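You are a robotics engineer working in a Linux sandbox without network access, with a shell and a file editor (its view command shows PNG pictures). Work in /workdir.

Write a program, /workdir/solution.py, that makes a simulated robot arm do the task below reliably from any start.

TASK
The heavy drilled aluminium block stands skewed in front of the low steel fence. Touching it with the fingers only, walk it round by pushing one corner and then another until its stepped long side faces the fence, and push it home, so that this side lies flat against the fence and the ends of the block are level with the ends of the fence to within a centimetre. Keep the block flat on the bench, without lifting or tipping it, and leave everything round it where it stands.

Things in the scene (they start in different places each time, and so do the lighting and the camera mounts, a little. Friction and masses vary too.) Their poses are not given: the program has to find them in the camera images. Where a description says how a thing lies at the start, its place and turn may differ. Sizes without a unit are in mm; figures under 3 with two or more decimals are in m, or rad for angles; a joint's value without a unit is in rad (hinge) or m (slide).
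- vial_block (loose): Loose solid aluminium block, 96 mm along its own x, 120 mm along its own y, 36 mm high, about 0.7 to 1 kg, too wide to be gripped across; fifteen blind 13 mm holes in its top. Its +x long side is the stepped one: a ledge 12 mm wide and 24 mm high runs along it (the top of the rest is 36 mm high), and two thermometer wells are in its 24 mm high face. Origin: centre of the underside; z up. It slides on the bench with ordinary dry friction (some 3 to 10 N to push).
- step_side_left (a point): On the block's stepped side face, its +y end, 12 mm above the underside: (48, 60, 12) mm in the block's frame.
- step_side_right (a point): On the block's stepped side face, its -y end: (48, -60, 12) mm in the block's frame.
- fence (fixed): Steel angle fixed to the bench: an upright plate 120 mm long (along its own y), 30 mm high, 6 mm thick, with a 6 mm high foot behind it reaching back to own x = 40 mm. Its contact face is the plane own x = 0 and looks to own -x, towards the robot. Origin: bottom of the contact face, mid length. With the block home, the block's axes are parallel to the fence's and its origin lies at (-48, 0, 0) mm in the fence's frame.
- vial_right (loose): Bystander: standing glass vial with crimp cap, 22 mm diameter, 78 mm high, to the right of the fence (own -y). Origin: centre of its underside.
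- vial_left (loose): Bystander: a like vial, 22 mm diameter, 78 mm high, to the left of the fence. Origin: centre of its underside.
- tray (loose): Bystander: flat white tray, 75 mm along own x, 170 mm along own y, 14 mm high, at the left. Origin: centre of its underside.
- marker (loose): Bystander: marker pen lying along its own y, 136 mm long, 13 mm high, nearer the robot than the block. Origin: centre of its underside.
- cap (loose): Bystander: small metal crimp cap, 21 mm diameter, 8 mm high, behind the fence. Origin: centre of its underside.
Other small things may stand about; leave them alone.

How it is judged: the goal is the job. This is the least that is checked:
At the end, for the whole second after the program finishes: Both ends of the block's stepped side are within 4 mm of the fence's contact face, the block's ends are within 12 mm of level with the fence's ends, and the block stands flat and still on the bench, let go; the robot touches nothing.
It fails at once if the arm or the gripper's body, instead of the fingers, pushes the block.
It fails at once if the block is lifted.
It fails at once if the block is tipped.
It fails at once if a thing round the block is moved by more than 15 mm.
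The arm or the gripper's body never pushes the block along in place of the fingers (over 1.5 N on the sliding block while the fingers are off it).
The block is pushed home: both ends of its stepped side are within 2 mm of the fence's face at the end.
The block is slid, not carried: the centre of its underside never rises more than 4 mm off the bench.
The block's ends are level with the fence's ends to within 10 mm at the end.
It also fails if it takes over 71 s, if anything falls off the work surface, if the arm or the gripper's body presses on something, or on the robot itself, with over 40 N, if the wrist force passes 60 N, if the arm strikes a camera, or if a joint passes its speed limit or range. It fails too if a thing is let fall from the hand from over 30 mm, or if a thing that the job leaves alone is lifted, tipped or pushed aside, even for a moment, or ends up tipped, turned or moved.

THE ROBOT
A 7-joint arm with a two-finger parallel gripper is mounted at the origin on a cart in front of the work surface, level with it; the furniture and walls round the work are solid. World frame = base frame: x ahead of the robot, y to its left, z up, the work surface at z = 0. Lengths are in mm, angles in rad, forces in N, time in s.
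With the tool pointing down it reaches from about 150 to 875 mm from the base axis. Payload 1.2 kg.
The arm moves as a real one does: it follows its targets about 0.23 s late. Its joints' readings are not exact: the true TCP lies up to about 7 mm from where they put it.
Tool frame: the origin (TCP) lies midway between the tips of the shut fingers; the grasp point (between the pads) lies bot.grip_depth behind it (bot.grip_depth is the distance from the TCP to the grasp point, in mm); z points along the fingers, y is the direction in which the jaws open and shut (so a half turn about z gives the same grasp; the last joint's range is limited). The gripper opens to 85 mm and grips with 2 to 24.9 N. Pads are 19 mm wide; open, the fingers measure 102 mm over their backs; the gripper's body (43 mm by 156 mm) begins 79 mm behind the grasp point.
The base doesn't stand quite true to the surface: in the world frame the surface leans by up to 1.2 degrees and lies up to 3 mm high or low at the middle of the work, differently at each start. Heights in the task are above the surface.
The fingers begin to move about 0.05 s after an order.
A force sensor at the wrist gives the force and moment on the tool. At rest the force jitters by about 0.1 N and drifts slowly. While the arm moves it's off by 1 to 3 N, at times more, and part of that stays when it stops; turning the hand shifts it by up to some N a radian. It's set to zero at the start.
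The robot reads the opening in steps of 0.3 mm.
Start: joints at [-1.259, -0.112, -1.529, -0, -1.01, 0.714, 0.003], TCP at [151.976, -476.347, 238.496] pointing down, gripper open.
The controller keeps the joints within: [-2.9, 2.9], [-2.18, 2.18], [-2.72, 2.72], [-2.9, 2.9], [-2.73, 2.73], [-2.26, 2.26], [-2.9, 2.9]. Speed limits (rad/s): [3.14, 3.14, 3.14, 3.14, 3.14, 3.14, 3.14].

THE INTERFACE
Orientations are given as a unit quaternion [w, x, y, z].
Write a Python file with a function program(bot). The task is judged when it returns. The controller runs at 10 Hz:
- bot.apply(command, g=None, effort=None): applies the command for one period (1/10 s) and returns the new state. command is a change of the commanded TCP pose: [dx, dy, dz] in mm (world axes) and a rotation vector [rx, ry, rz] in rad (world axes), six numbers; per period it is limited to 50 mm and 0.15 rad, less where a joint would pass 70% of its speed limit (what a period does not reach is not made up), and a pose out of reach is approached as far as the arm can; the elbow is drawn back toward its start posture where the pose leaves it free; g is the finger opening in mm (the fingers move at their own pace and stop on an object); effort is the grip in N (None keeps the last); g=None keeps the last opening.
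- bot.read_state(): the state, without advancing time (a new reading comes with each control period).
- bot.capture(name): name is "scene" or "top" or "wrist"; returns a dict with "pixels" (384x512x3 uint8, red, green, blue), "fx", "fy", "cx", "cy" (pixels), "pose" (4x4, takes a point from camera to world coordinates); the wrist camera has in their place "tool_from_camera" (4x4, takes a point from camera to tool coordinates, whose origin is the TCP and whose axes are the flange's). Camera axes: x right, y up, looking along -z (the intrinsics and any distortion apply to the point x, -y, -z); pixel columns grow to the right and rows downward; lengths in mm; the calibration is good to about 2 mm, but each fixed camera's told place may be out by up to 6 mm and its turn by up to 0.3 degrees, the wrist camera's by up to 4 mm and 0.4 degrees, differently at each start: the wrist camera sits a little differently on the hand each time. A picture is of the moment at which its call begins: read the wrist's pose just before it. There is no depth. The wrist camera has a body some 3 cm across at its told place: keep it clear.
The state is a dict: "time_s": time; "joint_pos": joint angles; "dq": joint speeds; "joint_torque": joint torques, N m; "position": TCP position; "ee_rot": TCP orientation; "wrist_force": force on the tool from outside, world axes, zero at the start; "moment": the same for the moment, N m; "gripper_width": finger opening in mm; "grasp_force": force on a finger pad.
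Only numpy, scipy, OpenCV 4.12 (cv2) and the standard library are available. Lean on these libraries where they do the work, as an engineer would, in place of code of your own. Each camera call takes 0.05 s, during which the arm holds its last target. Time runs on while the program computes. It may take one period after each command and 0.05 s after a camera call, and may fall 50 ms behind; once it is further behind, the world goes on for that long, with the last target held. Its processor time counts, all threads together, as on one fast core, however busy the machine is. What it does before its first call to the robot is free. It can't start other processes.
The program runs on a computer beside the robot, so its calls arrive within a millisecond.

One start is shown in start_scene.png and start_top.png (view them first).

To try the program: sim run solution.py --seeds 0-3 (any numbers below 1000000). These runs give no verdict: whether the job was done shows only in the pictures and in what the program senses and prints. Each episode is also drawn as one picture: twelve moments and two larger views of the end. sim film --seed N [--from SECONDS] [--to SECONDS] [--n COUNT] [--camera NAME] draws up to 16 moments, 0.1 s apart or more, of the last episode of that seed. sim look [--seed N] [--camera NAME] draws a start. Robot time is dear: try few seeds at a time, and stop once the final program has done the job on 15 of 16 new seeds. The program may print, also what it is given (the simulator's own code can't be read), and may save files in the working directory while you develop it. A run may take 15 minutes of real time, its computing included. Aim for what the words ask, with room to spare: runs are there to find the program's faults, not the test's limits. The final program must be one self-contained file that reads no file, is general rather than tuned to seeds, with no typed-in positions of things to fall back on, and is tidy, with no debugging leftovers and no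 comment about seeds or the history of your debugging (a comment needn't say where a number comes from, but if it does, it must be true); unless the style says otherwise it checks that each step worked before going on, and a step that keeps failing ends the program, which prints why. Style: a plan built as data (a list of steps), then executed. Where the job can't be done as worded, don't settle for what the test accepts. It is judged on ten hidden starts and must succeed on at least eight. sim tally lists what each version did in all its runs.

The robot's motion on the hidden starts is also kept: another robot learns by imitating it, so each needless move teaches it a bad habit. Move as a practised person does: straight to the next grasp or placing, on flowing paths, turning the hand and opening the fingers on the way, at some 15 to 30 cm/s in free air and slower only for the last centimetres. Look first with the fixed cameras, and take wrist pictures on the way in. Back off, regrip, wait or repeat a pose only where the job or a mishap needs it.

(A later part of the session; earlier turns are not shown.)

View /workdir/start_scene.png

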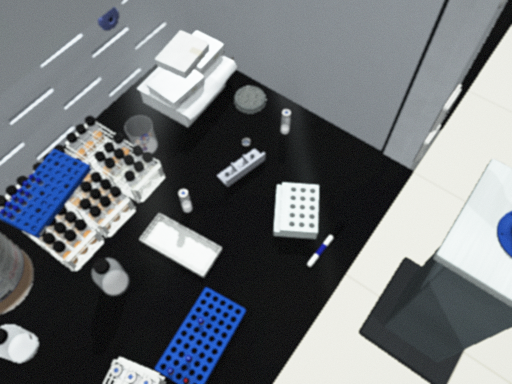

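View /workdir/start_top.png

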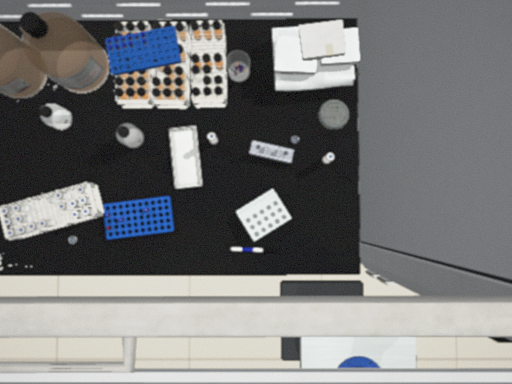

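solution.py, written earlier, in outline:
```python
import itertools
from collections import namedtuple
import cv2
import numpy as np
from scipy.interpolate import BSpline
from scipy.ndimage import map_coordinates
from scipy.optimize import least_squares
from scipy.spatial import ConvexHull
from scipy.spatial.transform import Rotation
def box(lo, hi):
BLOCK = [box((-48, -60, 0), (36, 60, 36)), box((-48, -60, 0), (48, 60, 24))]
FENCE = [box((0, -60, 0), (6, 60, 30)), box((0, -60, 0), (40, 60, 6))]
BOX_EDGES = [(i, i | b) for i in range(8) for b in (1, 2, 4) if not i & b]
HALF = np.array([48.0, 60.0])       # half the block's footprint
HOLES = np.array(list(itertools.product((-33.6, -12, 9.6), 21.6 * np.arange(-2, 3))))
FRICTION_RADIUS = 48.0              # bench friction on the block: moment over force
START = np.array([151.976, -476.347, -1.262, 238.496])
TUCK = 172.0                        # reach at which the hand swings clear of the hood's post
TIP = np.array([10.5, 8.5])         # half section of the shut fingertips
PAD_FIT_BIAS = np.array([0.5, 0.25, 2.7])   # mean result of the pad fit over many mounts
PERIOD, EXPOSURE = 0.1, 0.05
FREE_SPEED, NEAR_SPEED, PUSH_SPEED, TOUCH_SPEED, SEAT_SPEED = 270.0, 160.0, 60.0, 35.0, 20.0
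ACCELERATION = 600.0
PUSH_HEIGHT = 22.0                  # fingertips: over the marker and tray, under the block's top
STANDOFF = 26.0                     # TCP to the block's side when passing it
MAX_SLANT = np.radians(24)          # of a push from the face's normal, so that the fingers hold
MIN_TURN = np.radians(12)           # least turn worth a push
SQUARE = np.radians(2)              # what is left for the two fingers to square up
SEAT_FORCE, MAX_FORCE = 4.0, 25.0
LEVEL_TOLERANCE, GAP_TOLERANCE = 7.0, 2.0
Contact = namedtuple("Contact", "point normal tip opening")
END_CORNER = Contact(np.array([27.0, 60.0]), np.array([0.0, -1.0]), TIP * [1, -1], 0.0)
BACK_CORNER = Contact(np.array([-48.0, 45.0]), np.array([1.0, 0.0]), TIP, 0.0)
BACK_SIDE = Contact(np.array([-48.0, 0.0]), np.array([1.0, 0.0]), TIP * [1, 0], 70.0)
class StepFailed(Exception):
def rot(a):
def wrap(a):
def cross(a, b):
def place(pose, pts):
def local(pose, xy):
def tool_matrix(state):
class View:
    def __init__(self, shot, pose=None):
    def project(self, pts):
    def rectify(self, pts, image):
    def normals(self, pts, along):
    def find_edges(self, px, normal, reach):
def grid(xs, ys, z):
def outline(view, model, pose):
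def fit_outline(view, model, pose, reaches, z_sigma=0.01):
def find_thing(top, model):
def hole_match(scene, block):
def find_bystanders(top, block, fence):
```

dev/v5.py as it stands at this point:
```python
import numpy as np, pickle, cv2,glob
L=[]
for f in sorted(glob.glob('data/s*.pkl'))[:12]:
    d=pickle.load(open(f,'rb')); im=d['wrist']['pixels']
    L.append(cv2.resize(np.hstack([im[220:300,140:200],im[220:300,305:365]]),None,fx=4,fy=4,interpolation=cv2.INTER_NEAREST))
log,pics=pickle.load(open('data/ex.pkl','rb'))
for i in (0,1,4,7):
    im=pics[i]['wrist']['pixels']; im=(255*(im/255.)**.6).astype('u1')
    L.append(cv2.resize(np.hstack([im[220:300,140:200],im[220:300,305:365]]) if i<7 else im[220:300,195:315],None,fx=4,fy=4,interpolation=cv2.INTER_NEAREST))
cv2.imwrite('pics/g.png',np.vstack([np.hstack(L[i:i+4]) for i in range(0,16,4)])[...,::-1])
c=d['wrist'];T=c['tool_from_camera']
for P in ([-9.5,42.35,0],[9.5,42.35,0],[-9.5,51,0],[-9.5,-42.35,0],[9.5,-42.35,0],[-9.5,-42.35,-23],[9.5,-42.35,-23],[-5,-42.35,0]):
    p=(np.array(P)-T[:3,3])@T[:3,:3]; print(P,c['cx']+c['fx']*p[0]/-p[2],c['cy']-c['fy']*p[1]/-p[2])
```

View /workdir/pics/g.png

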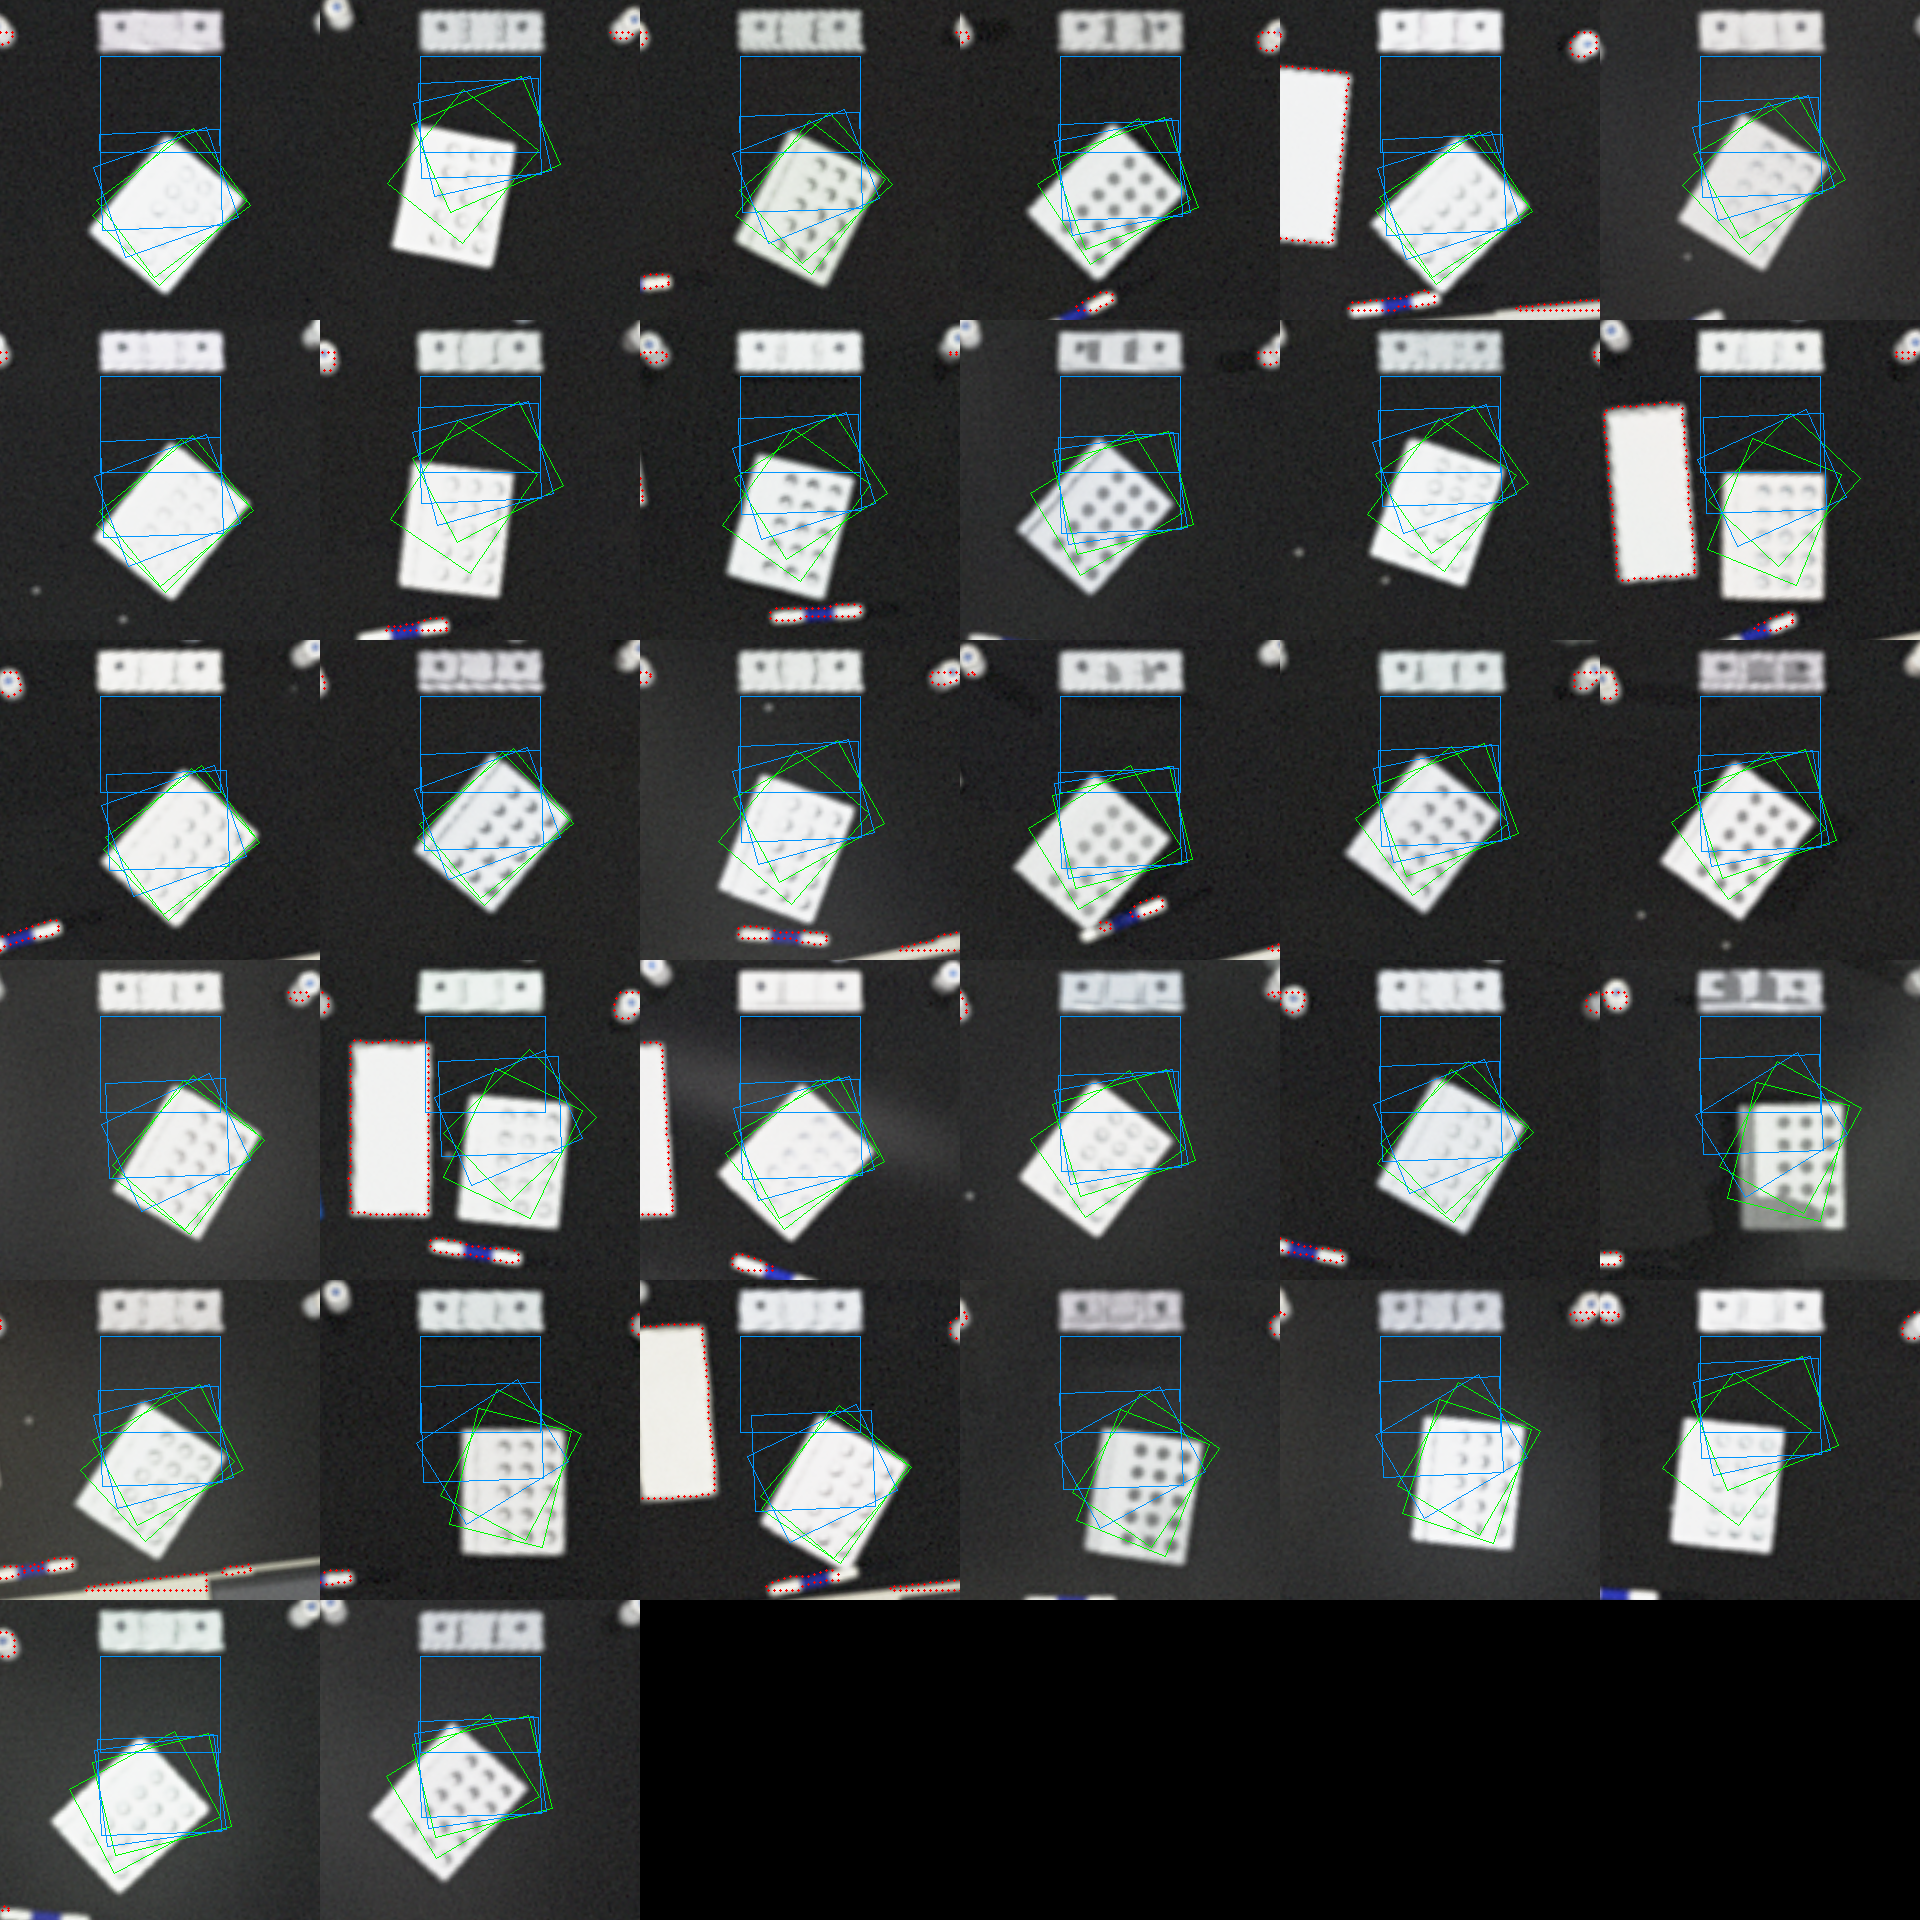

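```bash
cd /workdir; cat > dev/tail.py <<'E'

# ---- dev logging
import pickle
_program=program
def program(bot):
    L=[];C=[];J=[];H={}
    class B:
        grip_depth=bot.grip_depth
        def apply(s,c,g=None,e=None):
            r=bot.apply(c,g,e); L.append((H.get('step'),np.array(c),g,r)); return r
        def read_state(s): return bot.read_state()
        def capture(s,n):
            st=bot.read_state(); r=bot.capture(n); C.append((n,st,r)); return r
    look=Job.look
    def lk(self,*a,**k):
        ok=look(self,*a,**k); H['job']=self
        J.append(dict(step=H['step'],ok=ok,block=self.block.copy(),fence=self.fence.copy(),x=self.route.x.copy(),state=self.state,target=self.arm.target.copy(),cap=len(C)-1)); return ok
    Job.look=lk
    for i,s in enumerate(PLAN):
        def act(job,*a,s=s):
            H['step']=s.name; return s.action(job,*a)
        PLAN[i]=s._replace(action=act)
    try: _program(B())
    finally:
        end={n:bot.capture(n) for n in('top','scene')}
        k=int(C[0][2]['pose'][0,3]*1000); print('log',k)
        pickle.dump(dict(L=L,C=C,J=J,end=end,mount=H['job'].mount,fence=H['job'].fence,by=H['job'].route.bystanders),open('/workdir/data/r_%d.pkl'%k,'wb'))
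E
cat > dev/run.sh <<'E'
cd /workdir; cat solution.py dev/tail.py > dev/logged.py; sim run dev/logged.py --seeds $1
E
cat > dev/show.py <<'E'
import sys,pickle; sys.path.insert(0,'.')
from solution import *
np.set_printoptions(precision=1,suppress=True,linewidth=220)
d=pickle.load(open('data/r_%s.pkl'%sys.argv[1],'rb'))
for j in d['J']:
    s=j['state'];b=j['block'];f=j['fence']
    tip=rot(f[2])@(END_CORNER.tip if 'end' in j['step'] else BACK_CORNER.tip if 'corner' in j['step'] else BACK_SIDE.tip)
    print('%5.2f %-19s %d'%(s['time_s'],j['step'],j['ok']),np.r_[local(f,b[:2]),57.3*(b[2]-f[2]),b[3]],'h%.1f'%(s['position'][2]-b[3]),'touch',local(b,s['position'][:2]+tip),'lag',(j['target'][:2]-s['position'][:2])@rot(f[2]),'F',np.r_[s['wrist_force'][:2]@rot(f[2]),s['wrist_force'][2]],'x',j['x']*[*[57.3]*5,1],'w%.0f'%s['gripper_width'])
print(d['J'][-1]['fence']*[1,1,57.3,1],d['fence']*[1,1,57.3,1])
if len(sys.argv)>2:
    for n,c,g,r in d['L']: print('%5.2f %-19s'%(r['time_s'],n),c[:3],'%.2f'%c[5],g,r['position'],r['wrist_force'],'%.2f'%abs(r['dq']).max())
W=[c for c in d['C'] if c[0]=='wrist'][1:]; J=d['J']
ims=[]
for i in np.linspace(0,len(J)-1,12).round().astype(int):
    j=J[i];c=d['C'][j['cap']];v=View(c[2],tool_matrix(c[1])@d['mount']);im=v.rgb[...,::-1].copy()
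    for m,p,col in((BLOCK,j['block'],(0,0,255)),(FENCE,d['fence'],(0,255,0))):
        for q in outline(v,m,p)[1]: cv2.circle(im,tuple(q.round().astype(int)),1,col,-1)
    cv2.putText(im,'%.1f %s'%(c[1]['time_s'],j['step']),(5,375),0,.6,(0,255,255));ims.append(im)
cv2.imwrite('pics/g.png',np.vstack([np.hstack(ims[i:i+4]) for i in(0,4,8)]))
E
sh dev/run.sh 0; python3 dev/show.py 485469 all
```

View /workdir/pics/g.png

```text
seed 0: ran (13.9 s)
  peaks (forces smoothed over 0.04 s; joint_speed as a share of its limit): {'wrist_N': 9.36, 'joint_speed': 0.46}
  printed:
    Block home: gap 0.2 mm, ends +0.9 mm from level
    log 485469
seed 0 drawn, picture: /workdir/pics/film_36_0.png
1 run
 3.95 reach end corner    1 [-146.3   26.9   79.     8.6] h114.7 touch [-19.5 106.9] lag [24.9 39.9] F [-1.7 -0.4 -0.5] x [23.5  8.   6.8  9.   8.9  0. ] w1
 4.50 reach end corner    1 [-146.3   26.9   79.     6.2] h81.7 touch [34.8 80.9] lag [ 5.2 -8.5] F [-1.6 -1.   0.3] x [23.5  8.   6.8  9.   8.9  0. ] w1
 4.95 turn by end corner  1 [-146.3   26.6   79.     5.7] h33.6 touch [28. 70.] lag [ 9.7 -2.6] F [-1.7 -0.7 -0.6] x [23.5  8.   6.8  9.   8.9  0. ] w1
 5.10 turn by end corner  1 [-146.1   26.6   79.     5.6] h25.4 touch [27.5 63.8] lag [10.   3.1] F [-2.  -0.9 -0.3] x [23.   8.9  7.5  9.3  9.2  0. ] w1
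 5.25 turn by end corner  1 [-146.1   26.5   79.     5.6] h20.4 touch [26.6 60. ] lag [14.5  8.6] F [-2. -2. -0.] x [22.9  9.2  7.8  9.5  9.4  0. ] w1
 5.40 turn by end corner  1 [-142.1   27.    74.1    5.7] h20.5 touch [26.9 59.5] lag [15.2  6. ] F [-2.7 -0.4 -1.7] x [23.6  6.6  5.9  8.6  8.5  0. ] w1
 5.55 turn by end corner  1 [-137.4   26.5   69.1    5.6] h20.9 touch [26.9 59.4] lag [15.3  3.9] F [-2.9 -0.3 -0.9] x [23.8  6.1  5.7  8.3  8.2  0. ] w1
 5.70 turn by end corner  1 [-132.3   25.3   63.9    5.7] h21.5 touch [27.  59.4] lag [14.8  2.1] F [-2.7 -0.7 -1.4] x [23.8  5.8  5.6  7.9  7.8  0. ] w1
 5.85 turn by end corner  1 [-127.5   23.4   59.     5.6] h21.9 touch [27.  59.4] lag [14.5  0.8] F [-2.6 -0.1 -1.6] x [23.3  6.2  6.1  7.9  7.8  0. ] w1
 6.00 turn by end corner  1 [-123.    21.2   54.4    5.4] h22.2 touch [27.3 59.3] lag [14.3 -0.3] F [-2.4  0.4 -1.1] x [22.7  6.6  6.6  7.8  7.8  0. ] w1
 6.15 turn by end corner  1 [-118.7   18.6   49.6    5.4] h22.3 touch [27.3 59.3] lag [14.1 -1.4] F [-2.7  0.1 -1.2] x [22.1  7.2  7.1  7.8  7.7  0. ] w1
 6.30 turn by end corner  1 [-114.7   15.9   44.9    5.2] h22.5 touch [27.4 59.3] lag [13.9 -2.5] F [-2.9 -0.3 -1.3] x [21.5  7.7  7.7  7.8  7.7  0. ] w1
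 6.45 turn by end corner  1 [-110.9   13.    40.1    5.3] h22.4 touch [27.3 59.3] lag [13.6 -3.6] F [-2.7  0.2 -1.1] x [20.9  8.4  8.4  7.8  7.7  0. ] w1
 6.60 turn by end corner  1 [-107.4    9.9   35.3    5.3] h22.3 touch [27.5 59.3] lag [13.2 -4.7] F [-2.8 -0.2 -0.8] x [20.3  9.1  9.1  7.7  7.7  0. ] w1
 6.75 turn by end corner  1 [-104.1    6.9   30.3    5. ] h22.6 touch [27.6 59.3] lag [12.4 -6.1] F [-2.6  0.2 -0.6] x [19.8  9.9  9.9  7.7  7.6  0. ] w1
 6.90 turn by end corner  1 [-101.3    3.2   25.6    4.7] h22.8 touch [27.7 59.4] lag [10.6 -6. ] F [-2.6  0.4  0.3] x [19.4 10.7 10.7  7.7  7.6  0. ] w1
 7.95 reach back corner   1 [-98.4  -1.3  20.6   5.8] h21.6 touch [-47.2  89.4] lag [-12.7 -22.2] F [-2.3 -0.7  0.2] x [19.4 10.7 10.7  7.7  7.6  0. ] w1
 8.40 turn by back corner 1 [-98.4  -1.2  20.2   5.7] h21.8 touch [-59.9  55. ] lag [14.4 -5.8] F [-1.9 -1.   0.3] x [19.4 10.7 10.7  7.7  7.6  0. ] w1
 8.55 turn by back corner 1 [-98.3  -1.3  20.3   5.9] h21.1 touch [-53.6  44.2] lag [9.  8.5] F [-1.7 -0.9 -0.3] x [39.3 11.5 11.5  5.8  5.6  0.1] w1
 8.70 turn by back corner 1 [-98.2  -1.1  20.    5.9] h21.5 touch [-47.7  44.4] lag [ 9.2 12.6] F [-1.8 -2.4  0.2] x [39.3 11.5 11.5  6.2  6.1  0.1] w1
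 8.85 turn by back corner 1 [-96.1   1.1  14.7   5.6] h21.7 touch [-47.7  45.3] lag [11.5 10. ] F [-2.4 -1.1 -0.8] x [39.3 11.5 11.5  6.   5.9  0.1] w1
 9.00 turn by back corner 1 [-93.4   2.7   9.7   5.4] h22.1 touch [-47.7  45.7] lag [11.5  7.5] F [-3.  -1.9  0.3] x [39.3 11.5 11.5  7.4  7.4  0.1] w1
 9.45 reach back side     1 [-89.7   4.    3.6   5.3] h23.4 touch [-51.5  36.3] lag [-16.6 -16.1] F [-1.1 -0.3  0.4] x [39.3 11.5 11.5  7.4  7.4  0.1] w15
 9.90 push home           1 [-89.5   3.9   3.6   6.2] h21.5 touch [-60.8   6.6] lag [13.1 -5.6] F [-2.2 -0.9 -0.2] x [39.3 11.5 11.5  7.4  7.4  0.1] w69
10.05 push home           1 [-89.4   3.9   3.7   6.4] h20.4 touch [-54.    0.1] lag [13.3  1. ] F [-2.2 -0.3 -0.4] x [39.3 11.5 11.5  7.4  7.4  0.1] w70
10.20 push home           1 [-88.2   3.7   2.8   6.3] h20.7 touch [-49.8  -1.5] lag [16.8 -0.2] F [-3.1 -1.5 -0.7] x [39.3 11.5 11.5  7.4  7.4  0.1] w70
10.35 push home           1 [-80.9   1.7  -0.    6.2] h20.9 touch [-47.9  -1.6] lag [16.8 -2.3] F [-3.3 -1.1 -1.8] x [39.3 11.5 11.5  7.4  7.4  0.1] w70
10.50 push home           1 [-71.1   0.5   0.2   6.2] h21.1 touch [-47.9  -1.7] lag [15.9 -0.5] F [-3.2 -0.7 -1.4] x [39.3 11.5 11.5  7.4  7.4  0.1] w70
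10.65 push home           1 [-61.2  -0.2   0.1   6.2] h21.5 touch [-47.9  -1.7] lag [11.8  0.2] F [-2.7 -1.2 -1.4] x [39.3 11.5 11.5  7.4  7.4  0.1] w70
10.80 push home           1 [-53.6  -0.4   0.1   6.2] h21.7 touch [-47.9  -1.7] lag [7.7 0.4] F [-3.5 -1.3 -1.6] x [39.3 11.5 11.5  7.4  7.4  0.1] w70
10.95 push home           1 [-48.9  -0.3   0.1   6.1] h21.9 touch [-47.7  -1.7] lag [5.8 0.3] F [-3.1 -0.8 -2.1] x [39.3 11.5 11.5  7.4  7.4  0.1] w70
11.10 push home           1 [-48.4  -0.4   0.4   6.1] h22.0 touch [-47.7  -1.8] lag [8.3 0.8] F [-7.6 -1.1  0.9] x [39.3 11.5 11.5  7.4  7.4  0.1] w70
12.45 inspect             1 [-48.1   0.2   0.6   7.9] h131.1 touch [-63.3  -1. ] lag [-0.6 -0.5] F [-2.1 -0.8  0.2] x [39.3 11.5 11.5  7.4  7.4  0.1] w70
[636.8 210.7 -14.2   6.2] [636.2 210.6 -14.2   7.5]
 0.25 swing in            [0.5 5.2 0. ] 0.01 0.0 [ 154.1 -474.1  236.2] [-0.  -0.1  0. ] 0.00
 0.35 swing in            [0.6 6.9 0. ] 0.02 0.0 [ 153.9 -474.   237.8] [-0.2  0.2  0.3] 0.08
 0.45 swing in            [ 1.2 14.2 -0. ] 0.03 0.0 [ 153.2 -471.3  239.5] [ 0.  -0.4  0.1] 0.15
 0.55 swing in            [ 1.7 20.3  0. ] 0.05 0.0 [ 151.2 -463.3  239.3] [-0.6 -0.3 -0.7] 0.26
 0.65 swing in            [ 2.1 25.4  0. ] 0.06 0.0 [ 153.2 -448.8  239.3] [0.8 0.9 0.2] 0.38
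 0.75 swing in            [ 2.1 26.4  0. ] 0.06 0.0 [ 155.6 -429.4  239.6] [-1.5 -0.7  0.3] 0.49
 0.85 swing in            [ 2.  26.4  0. ] 0.06 0.0 [ 157.2 -406.5  240.1] [-0.4 -1.   0. ] 0.56
 0.95 swing in            [ 1.9 26.5 -0. ] 0.06 0.0 [ 159.9 -381.3  240.5] [-0.8 -0.6 -0.6] 0.59
 1.05 swing in            [ 1.8 26.5  0. ] 0.06 0.0 [ 162.1 -355.3  240.7] [-0.6  0.2 -0.1] 0.60
 1.15 swing in            [ 1.7 26.5  0. ] 0.06 0.0 [ 164.2 -329.1  240.8] [-0.2  0.  -0.2] 0.60
 1.25 swing in            [ 1.5 26.5  0. ] 0.06 0.0 [ 166.2 -302.6  240.9] [-1.  -0.1  0.1] 0.59
 1.35 swing in            [ 1.3 26.5  0. ] 0.06 0.0 [ 168.  -276.2  240.9] [-1.5  0.5 -1.3] 0.58
 1.45 swing in            [ 1.  26.5 -0. ] 0.07 0.0 [ 169.7 -249.6  240.9] [-1.1 -0.9 -0.3] 0.57
 1.55 swing in            [ 0.6 26.5  0. ] 0.07 0.0 [ 171.2 -223.   240.9] [-1.3  0.6 -0.1] 0.62
 1.65 swing in            [ 0.1 26.5 -0. ] 0.07 0.0 [ 172.5 -196.4  240.8] [-0.8  0.6  0.3] 0.71
 1.75 swing in            [-0.  26.5  0. ] 0.06 0.0 [ 173.5 -170.   240.7] [-1.5  0.6 -0.7] 0.81
 1.85 swing in            [ 0.  26.5  0. ] 0.06 0.0 [ 174.1 -143.4  241.3] [-0.8 -0.6 -0.8] 0.93
 1.95 swing in            [ 0.  26.5  0. ] 0.05 0.0 [ 173.  -115.8  241.5] [-0.8  0.1 -0.7] 1.07
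 2.05 swing in            [-0.  26.5 -0. ] 0.03 0.0 [174.2 -89.8 241.3] [-0.5 -0.3 -0. ] 1.21
 2.15 swing in            [ 0.2 26.5 -0.1] 0.01 0.0 [174.4 -63.5 241. ] [-2.2  0.3 -0.5] 1.34
 2.25 swing in            [ 3.2 26.3 -1.3] 0.00 0.0 [174.6 -37.2 240.9] [-1.5 -0.5  0.6] 1.43
 2.35 swing in            [ 6.3 25.6 -2.5] -0.00 0.0 [175.  -11.4 240.3] [-1.8 -0.5 -0.8] 1.46
 2.45 swing in            [ 8.7 24.7 -3.5] 0.00 0.0 [177.5  14.2 239.2] [-2.3  0.1 -0.2] 1.44
 2.55 swing in            [ 9.4 20.9 -3.8] -0.00 0.0 [183.   39.  236.5] [-1.7 -1.2 -0. ] 1.22
 2.65 swing in            [12.9 20.5 -6.3] 0.00 0.0 [189.5  62.3 232. ] [-1.9 -0.  -0.2] 0.95
 2.75 swing in            [15.1 20.3 -7.9] -0.00 0.0 [198.8  83.9 227.2] [-1.6  0.1 -0.7] 0.71
 2.85 swing in            [15.8 19.6 -8.4] 0.00 0.0 [210.6 105.  221.5] [-1.7 -1.2  0.3] 0.55
 2.95 swing in            [16.2 19.1 -8.8] -0.00 0.0 [224.4 125.5 214.6] [-1.5 -0.3  0.6] 0.62
 3.05 swing in            [16.4 18.8 -9. ] 0.00 0.0 [239.7 145.7 205.3] [-1.8 -1.1 -0.1] 0.63
 3.15 swing in            [16.6 18.5 -9.2] 0.00 0.0 [255.8 165.5 197. ] [-1.8 -0.4 -0.4] 0.65
 3.25 swing in            [16.8 18.3 -9.3] 0.00 0.0 [271.8 184.6 188.3] [-1.7 -0.7  0.3] 0.67
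 3.35 swing in            [16.9 18.2 -9.4] 0.00 0.0 [288.1 203.2 179.3] [-2.2 -1.5  0. ] 0.68
 3.45 swing in            [17.  18.  -9.5] 0.00 0.0 [304.6 221.7 170.2] [-2.3 -0.4  0.8] 0.69
 3.55 swing in            [17.1 17.9 -9.6] -0.00 0.0 [321.2 240.  161. ] [-1.7 -1.  -0.9] 0.69
 3.65 swing in            [17.1 17.8 -9.6] 0.00 0.0 [338.  258.1 151.6] [-2.4 -0.3 -0.6] 0.69
 3.75 swing in            [17.1 17.7 -9.7] -0.00 0.0 [355.  276.1 142.1] [-2.  -0.3 -0.6] 0.69
 3.85 swing in            [15.6 16.  -8.8] 0.00 0.0 [372.3 294.3 132.7] [-1.3 -0.6  0.2] 0.67
 3.95 swing in            [12.3 12.5 -6.9] 0.00 0.0 [388.7 311.4 123.3] [-1.8  0.  -0.5] 0.63
 4.10 reach end corner    [ 8.3  7.3 -6. ] 0.00 None [408.8 332.3 111.2] [-1.4 -0.6 -0.3] 0.40
 4.20 reach end corner    [ 4.8  1.8 -6.1] -0.00 None [417.9 341.4 105.3] [-1.3 -0.5  0.3] 0.32
 4.30 reach end corner    [ 2.  -2.9 -6.7] 0.00 0.0 [425.3 347.6  99.5] [-1.2 -0.5 -0.3] 0.23
 4.40 reach end corner    [  0.3  -6.3 -10. ] 0.00 0.0 [430.4 350.2  93.5] [-2.3 -0.  -0.2] 0.13
 4.50 reach end corner    [  0.1  -3.7 -14.1] 0.00 0.0 [435.2 349.5  87.9] [-1.8 -0.5  0.3] 0.17
 4.65 reach end corner    [  0.1  -0.6 -15.3] 0.00 0.0 [438.  344.2  73.4] [-1.7 -0.7 -0.5] 0.15
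 4.75 reach end corner    [  2.5  -1.2 -11.6] 0.00 0.0 [438.4 341.3  62. ] [-2.  -1.2  0.1] 0.17
 4.85 reach end corner    [ 5.  -2.3 -6. ] -0.00 0.0 [439.7 340.5  49.6] [-2.  -0.6 -0.5] 0.17
 4.95 reach end corner    [ 5.  -2.4 -1.1] 0.00 0.0 [442.  338.4  39.3] [-1.8 -0.3 -0.6] 0.12
 5.10 turn by end corner  [ 7.2  2.2 -0.4] 0.00 None [447.5 335.2  31. ] [-2.2 -0.3 -0.3] 0.08
 5.25 turn by end corner  [ 8.8  1.8 -0.1] 0.00 None [450.6 332.7  26. ] [-2.4 -1.5 -0. ] 0.10
 5.40 turn by end corner  [ 9.   0.2 -0.1] 0.00 None [459.5 335.7  26.2] [-2.7  0.3 -1.7] 0.14
 5.55 turn by end corner  [ 9.  -0.5  0.1] 0.00 None [468.9 337.1  26.5] [-2.9  0.4 -0.9] 0.14
 5.70 turn by end corner  [ 8.9 -1.3 -0.1] 0.00 None [478.8 337.5  27.1] [-2.8 -0.1 -1.4] 0.13
 5.85 turn by end corner  [ 8.8 -2.   0.1] 0.00 None [488.2 336.7  27.5] [-2.6  0.5 -1.6] 0.12
 6.00 turn by end corner  [ 8.6 -2.6 -0.1] 0.00 None [497.3 335.1  27.7] [-2.2  0.9 -1.1] 0.11
 6.15 turn by end corner  [ 8.4 -3.2 -0.2] 0.00 None [506.1 332.8  27.8] [-2.6  0.7 -1.2] 0.10
 6.30 turn by end corner  [ 8.1 -3.8 -0. ] 0.00 None [514.7 330.   27.7] [-2.9  0.4 -1.3] 0.10
 6.45 turn by end corner  [ 7.9 -4.4 -0.2] 0.00 None [523.1 326.6  27.7] [-2.6  0.9 -1.1] 0.09
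 6.60 turn by end corner  [ 7.5 -5.   0. ] 0.00 None [531.3 322.7  27.6] [-2.7  0.5 -0.8] 0.08
 6.75 turn by end corner  [ 7.1 -5.5 -0. ] 0.00 None [539.6 318.4  27.6] [-2.5  0.8 -0.6] 0.09
 6.90 turn by end corner  [ 5.3 -4.7 -0.3] 0.00 None [546.6 313.1  27.5] [-2.5  1.   0.3] 0.08
 7.05 reach back corner   [-0.7  2.6 -0. ] 0.00 None [552.6 308.   27.5] [-2.2  0.5 -0.2] 0.06
 7.15 reach back corner   [-4.   6.6 -0.1] 0.00 None [554.1 306.8  27.4] [-2.5  0.9  0.4] 0.02
 7.25 reach back corner   [-9.1  5.5 -0.1] -0.00 0.0 [554.1 307.3  27.2] [-1.4 -0.1 -0.8] 0.08
 7.35 reach back corner   [-14.2   2.1  -0.1] 0.00 0.0 [553.2 309.3  27.1] [-0.8 -0.5 -0.1] 0.14
 7.45 reach back corner   [-14.8  -0.9  -0. ] 0.00 0.0 [544.  314.2  26.8] [-1.5 -0.  -0.3] 0.22
 7.55 reach back corner   [-14.7  -2.5  -0. ] 0.00 0.0 [528.8 319.8  26.6] [-1.2  0.3 -0.4] 0.31
 7.65 reach back corner   [-14.4  -3.7  -0. ] 0.00 0.0 [513.3 322.   26.8] [-2.  -0.6 -0.3] 0.34
 7.75 reach back corner   [-13.9  -5.4   0. ] -0.00 0.0 [498.9 320.4  27.1] [-2.2  0.1  0.1] 0.36
 7.85 reach back corner   [-10.9  -7.7   0. ] -0.00 0.0 [484.8 316.9  27.2] [-1.3 -0.1  0.2] 0.36
 7.95 reach back corner   [-4.5 -8.2 -0. ] 0.00 0.0 [471.9 311.6  27.4] [-2.4 -0.1  0.2] 0.34
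 8.10 reach back corner   [ 2.4 -9.7  0.4] -0.00 0.0 [457.6 301.3  27.3] [-2.3 -0.1  0.1] 0.20
 8.20 reach back corner   [  6.1 -11.    0.4] 0.00 0.0 [456.2 294.7  27.3] [-2.4  0.   0.1] 0.13
 8.30 reach back corner   [ 7.7 -4.9  0.4] 0.00 0.0 [458.1 285.1  27.4] [-1.8 -0.6  0. ] 0.19
 8.40 reach back corner   [ 5.6 -0.2  0. ] -0.00 0.0 [463.5 276.5  27.5] [-2.1 -0.5  0.3] 0.18
 8.55 turn by back corner [ 5.7  4.9 -0.1] 0.00 None [471.  266.2  27. ] [-1.9 -0.4 -0.3] 0.14
 8.70 turn by back corner [7.4 5.2 0.2] 0.00 None [477.1 267.4  27.4] [-2.3 -1.9  0.2] 0.12
 8.85 turn by back corner [8.  4.1 0. ] 0.00 None [483.5 274.6  27.3] [-2.6 -0.5 -0.8] 0.15
 9.00 turn by back corner [ 6.6  2.8 -0.3] 0.00 None [490.7 279.9  27.6] [-3.4 -1.1  0.3] 0.14
 9.15 reach back side     [-2.8  0.2 -0. ] 0.00 None [498.2 284.   27.6] [-2.7 -0.3  0.1] 0.09
 9.25 reach back side     [-8.2 -0.4 -0.1] 0.00 None [500.  284.8  27.6] [-2.9 -0.6  0.3] 0.03
 9.35 reach back side     [-10.2  -3.8  -0.1] 0.00 70.0 [499.9 284.8  27.9] [-1.7 -0.6 -0.2] 0.08
 9.45 reach back side     [-5.9 -7.5 -0. ] -0.00 70.0 [496.7 284.3  28.7] [-1.1 -0.   0.4] 0.19
 9.60 reach back side     [ -0.3 -10.5  -0. ] 0.00 70.0 [482.9 276.8  28.1] [-1.7 -1.2  0.6] 0.18
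 9.70 reach back side     [ 3.9 -9.1 -0. ] 0.00 70.0 [479.7 271.8  27.9] [-1.7 -0.5 -0.3] 0.13
 9.80 reach back side     [ 7.4 -3.8 -0. ] 0.00 70.0 [479.1 263.8  27.8] [-1.8 -0.3  0.1] 0.14
 9.90 reach back side     [ 5.8 -1.4  0. ] -0.00 70.0 [482.2 256.7  27.7] [-2.3 -0.3 -0.2] 0.14
10.05 push home           [ 7.4 -1.3  0.9] 0.00 None [487.8 249.   26.8] [-2.2  0.2 -0.4] 0.11
10.20 push home           [ 8.2 -4.1  0.2] 0.00 None [492.9 246.9  27. ] [-3.4 -0.7 -0.7] 0.10
10.35 push home           [ 8.3 -3.9 -0.1] 0.00 None [501.7 245.   27.1] [-3.5 -0.3 -1.8] 0.13
10.50 push home           [ 8.8 -1.9 -0.1] 0.00 None [510.9 241.2  27.3] [-3.3  0.1 -1.4] 0.11
10.65 push home           [ 5.5 -1.4 -0. ] 0.00 None [520.3 238.1  27.7] [-2.9 -0.5 -1.4] 0.11
10.80 push home           [ 3.5 -0.8  0.1] 0.00 None [527.7 236.1  27.9] [-3.7 -0.4 -1.6] 0.08
10.95 push home           [ 2.9 -0.7  0. ] 0.00 None [532.4 235.   28. ] [-3.2 -0.  -2.1] 0.06
11.10 push home           [ 2.9 -0.7 -0.1] 0.00 None [532.8 234.4  28.1] [-7.6  0.8  0.9] 0.04
11.25 withdraw            [-2.6  0.7  0. ] 0.00 None [532.8 234.3  28.2] [-10.6   1.    3. ] 0.02
11.35 withdraw            [-7.7  1.9  0.7] 0.00 None [532.8 234.3  28.2] [-10.8   0.8   3.1] 0.00
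11.45 withdraw            [-9.3  2.3  3.4] -0.00 None [532.8 234.3  28.3] [-7.7 -0.5 -1.5] 0.08
11.55 withdraw            [-3.6  0.9  5.6] 0.00 None [532.8 235.5  29.6] [-3.  -0.8 -1.7] 0.15
11.65 withdraw            [-0.2  0.   9.1] 0.00 None [532.  238.7  35.4] [-0.9 -0.2  0.4] 0.16
11.75 withdraw            [ 0.   0.  14.3] -0.00 None [524.2 237.8  40.9] [-2.  -1.3 -0.4] 0.13
11.85 withdraw            [ 0.  -0.  19.5] 0.00 None [521.4 238.2  48. ] [-1.3 -0.5 -0.6] 0.12
11.95 withdraw            [ 0.   0.  22.9] -0.00 None [516.  236.7  60.1] [-1.5 -1.2 -0.9] 0.16
12.05 withdraw            [ 0.   0.  18.5] 0.00 None [518.2 238.3  79. ] [-1.9 -0.2 -1.1] 0.25
12.15 withdraw            [ 0.  -0.  13.2] 0.00 None [518.8 239.   99.7] [-1.  -0.7 -0.3] 0.24
12.25 withdraw            [0.  0.  7.9] -0.00 None [519.  239.3 117.4] [-1.9  0.5  0.2] 0.21
12.35 withdraw            [0.  0.  2.8] 0.00 None [518.7 239.3 130.6] [-1.6  0.1  0.2] 0.15
12.45 inspect             [0. 0. 0.] 0.00 None [518.3 239.2 138.9] [-2.2 -0.2  0.2] 0.08
```

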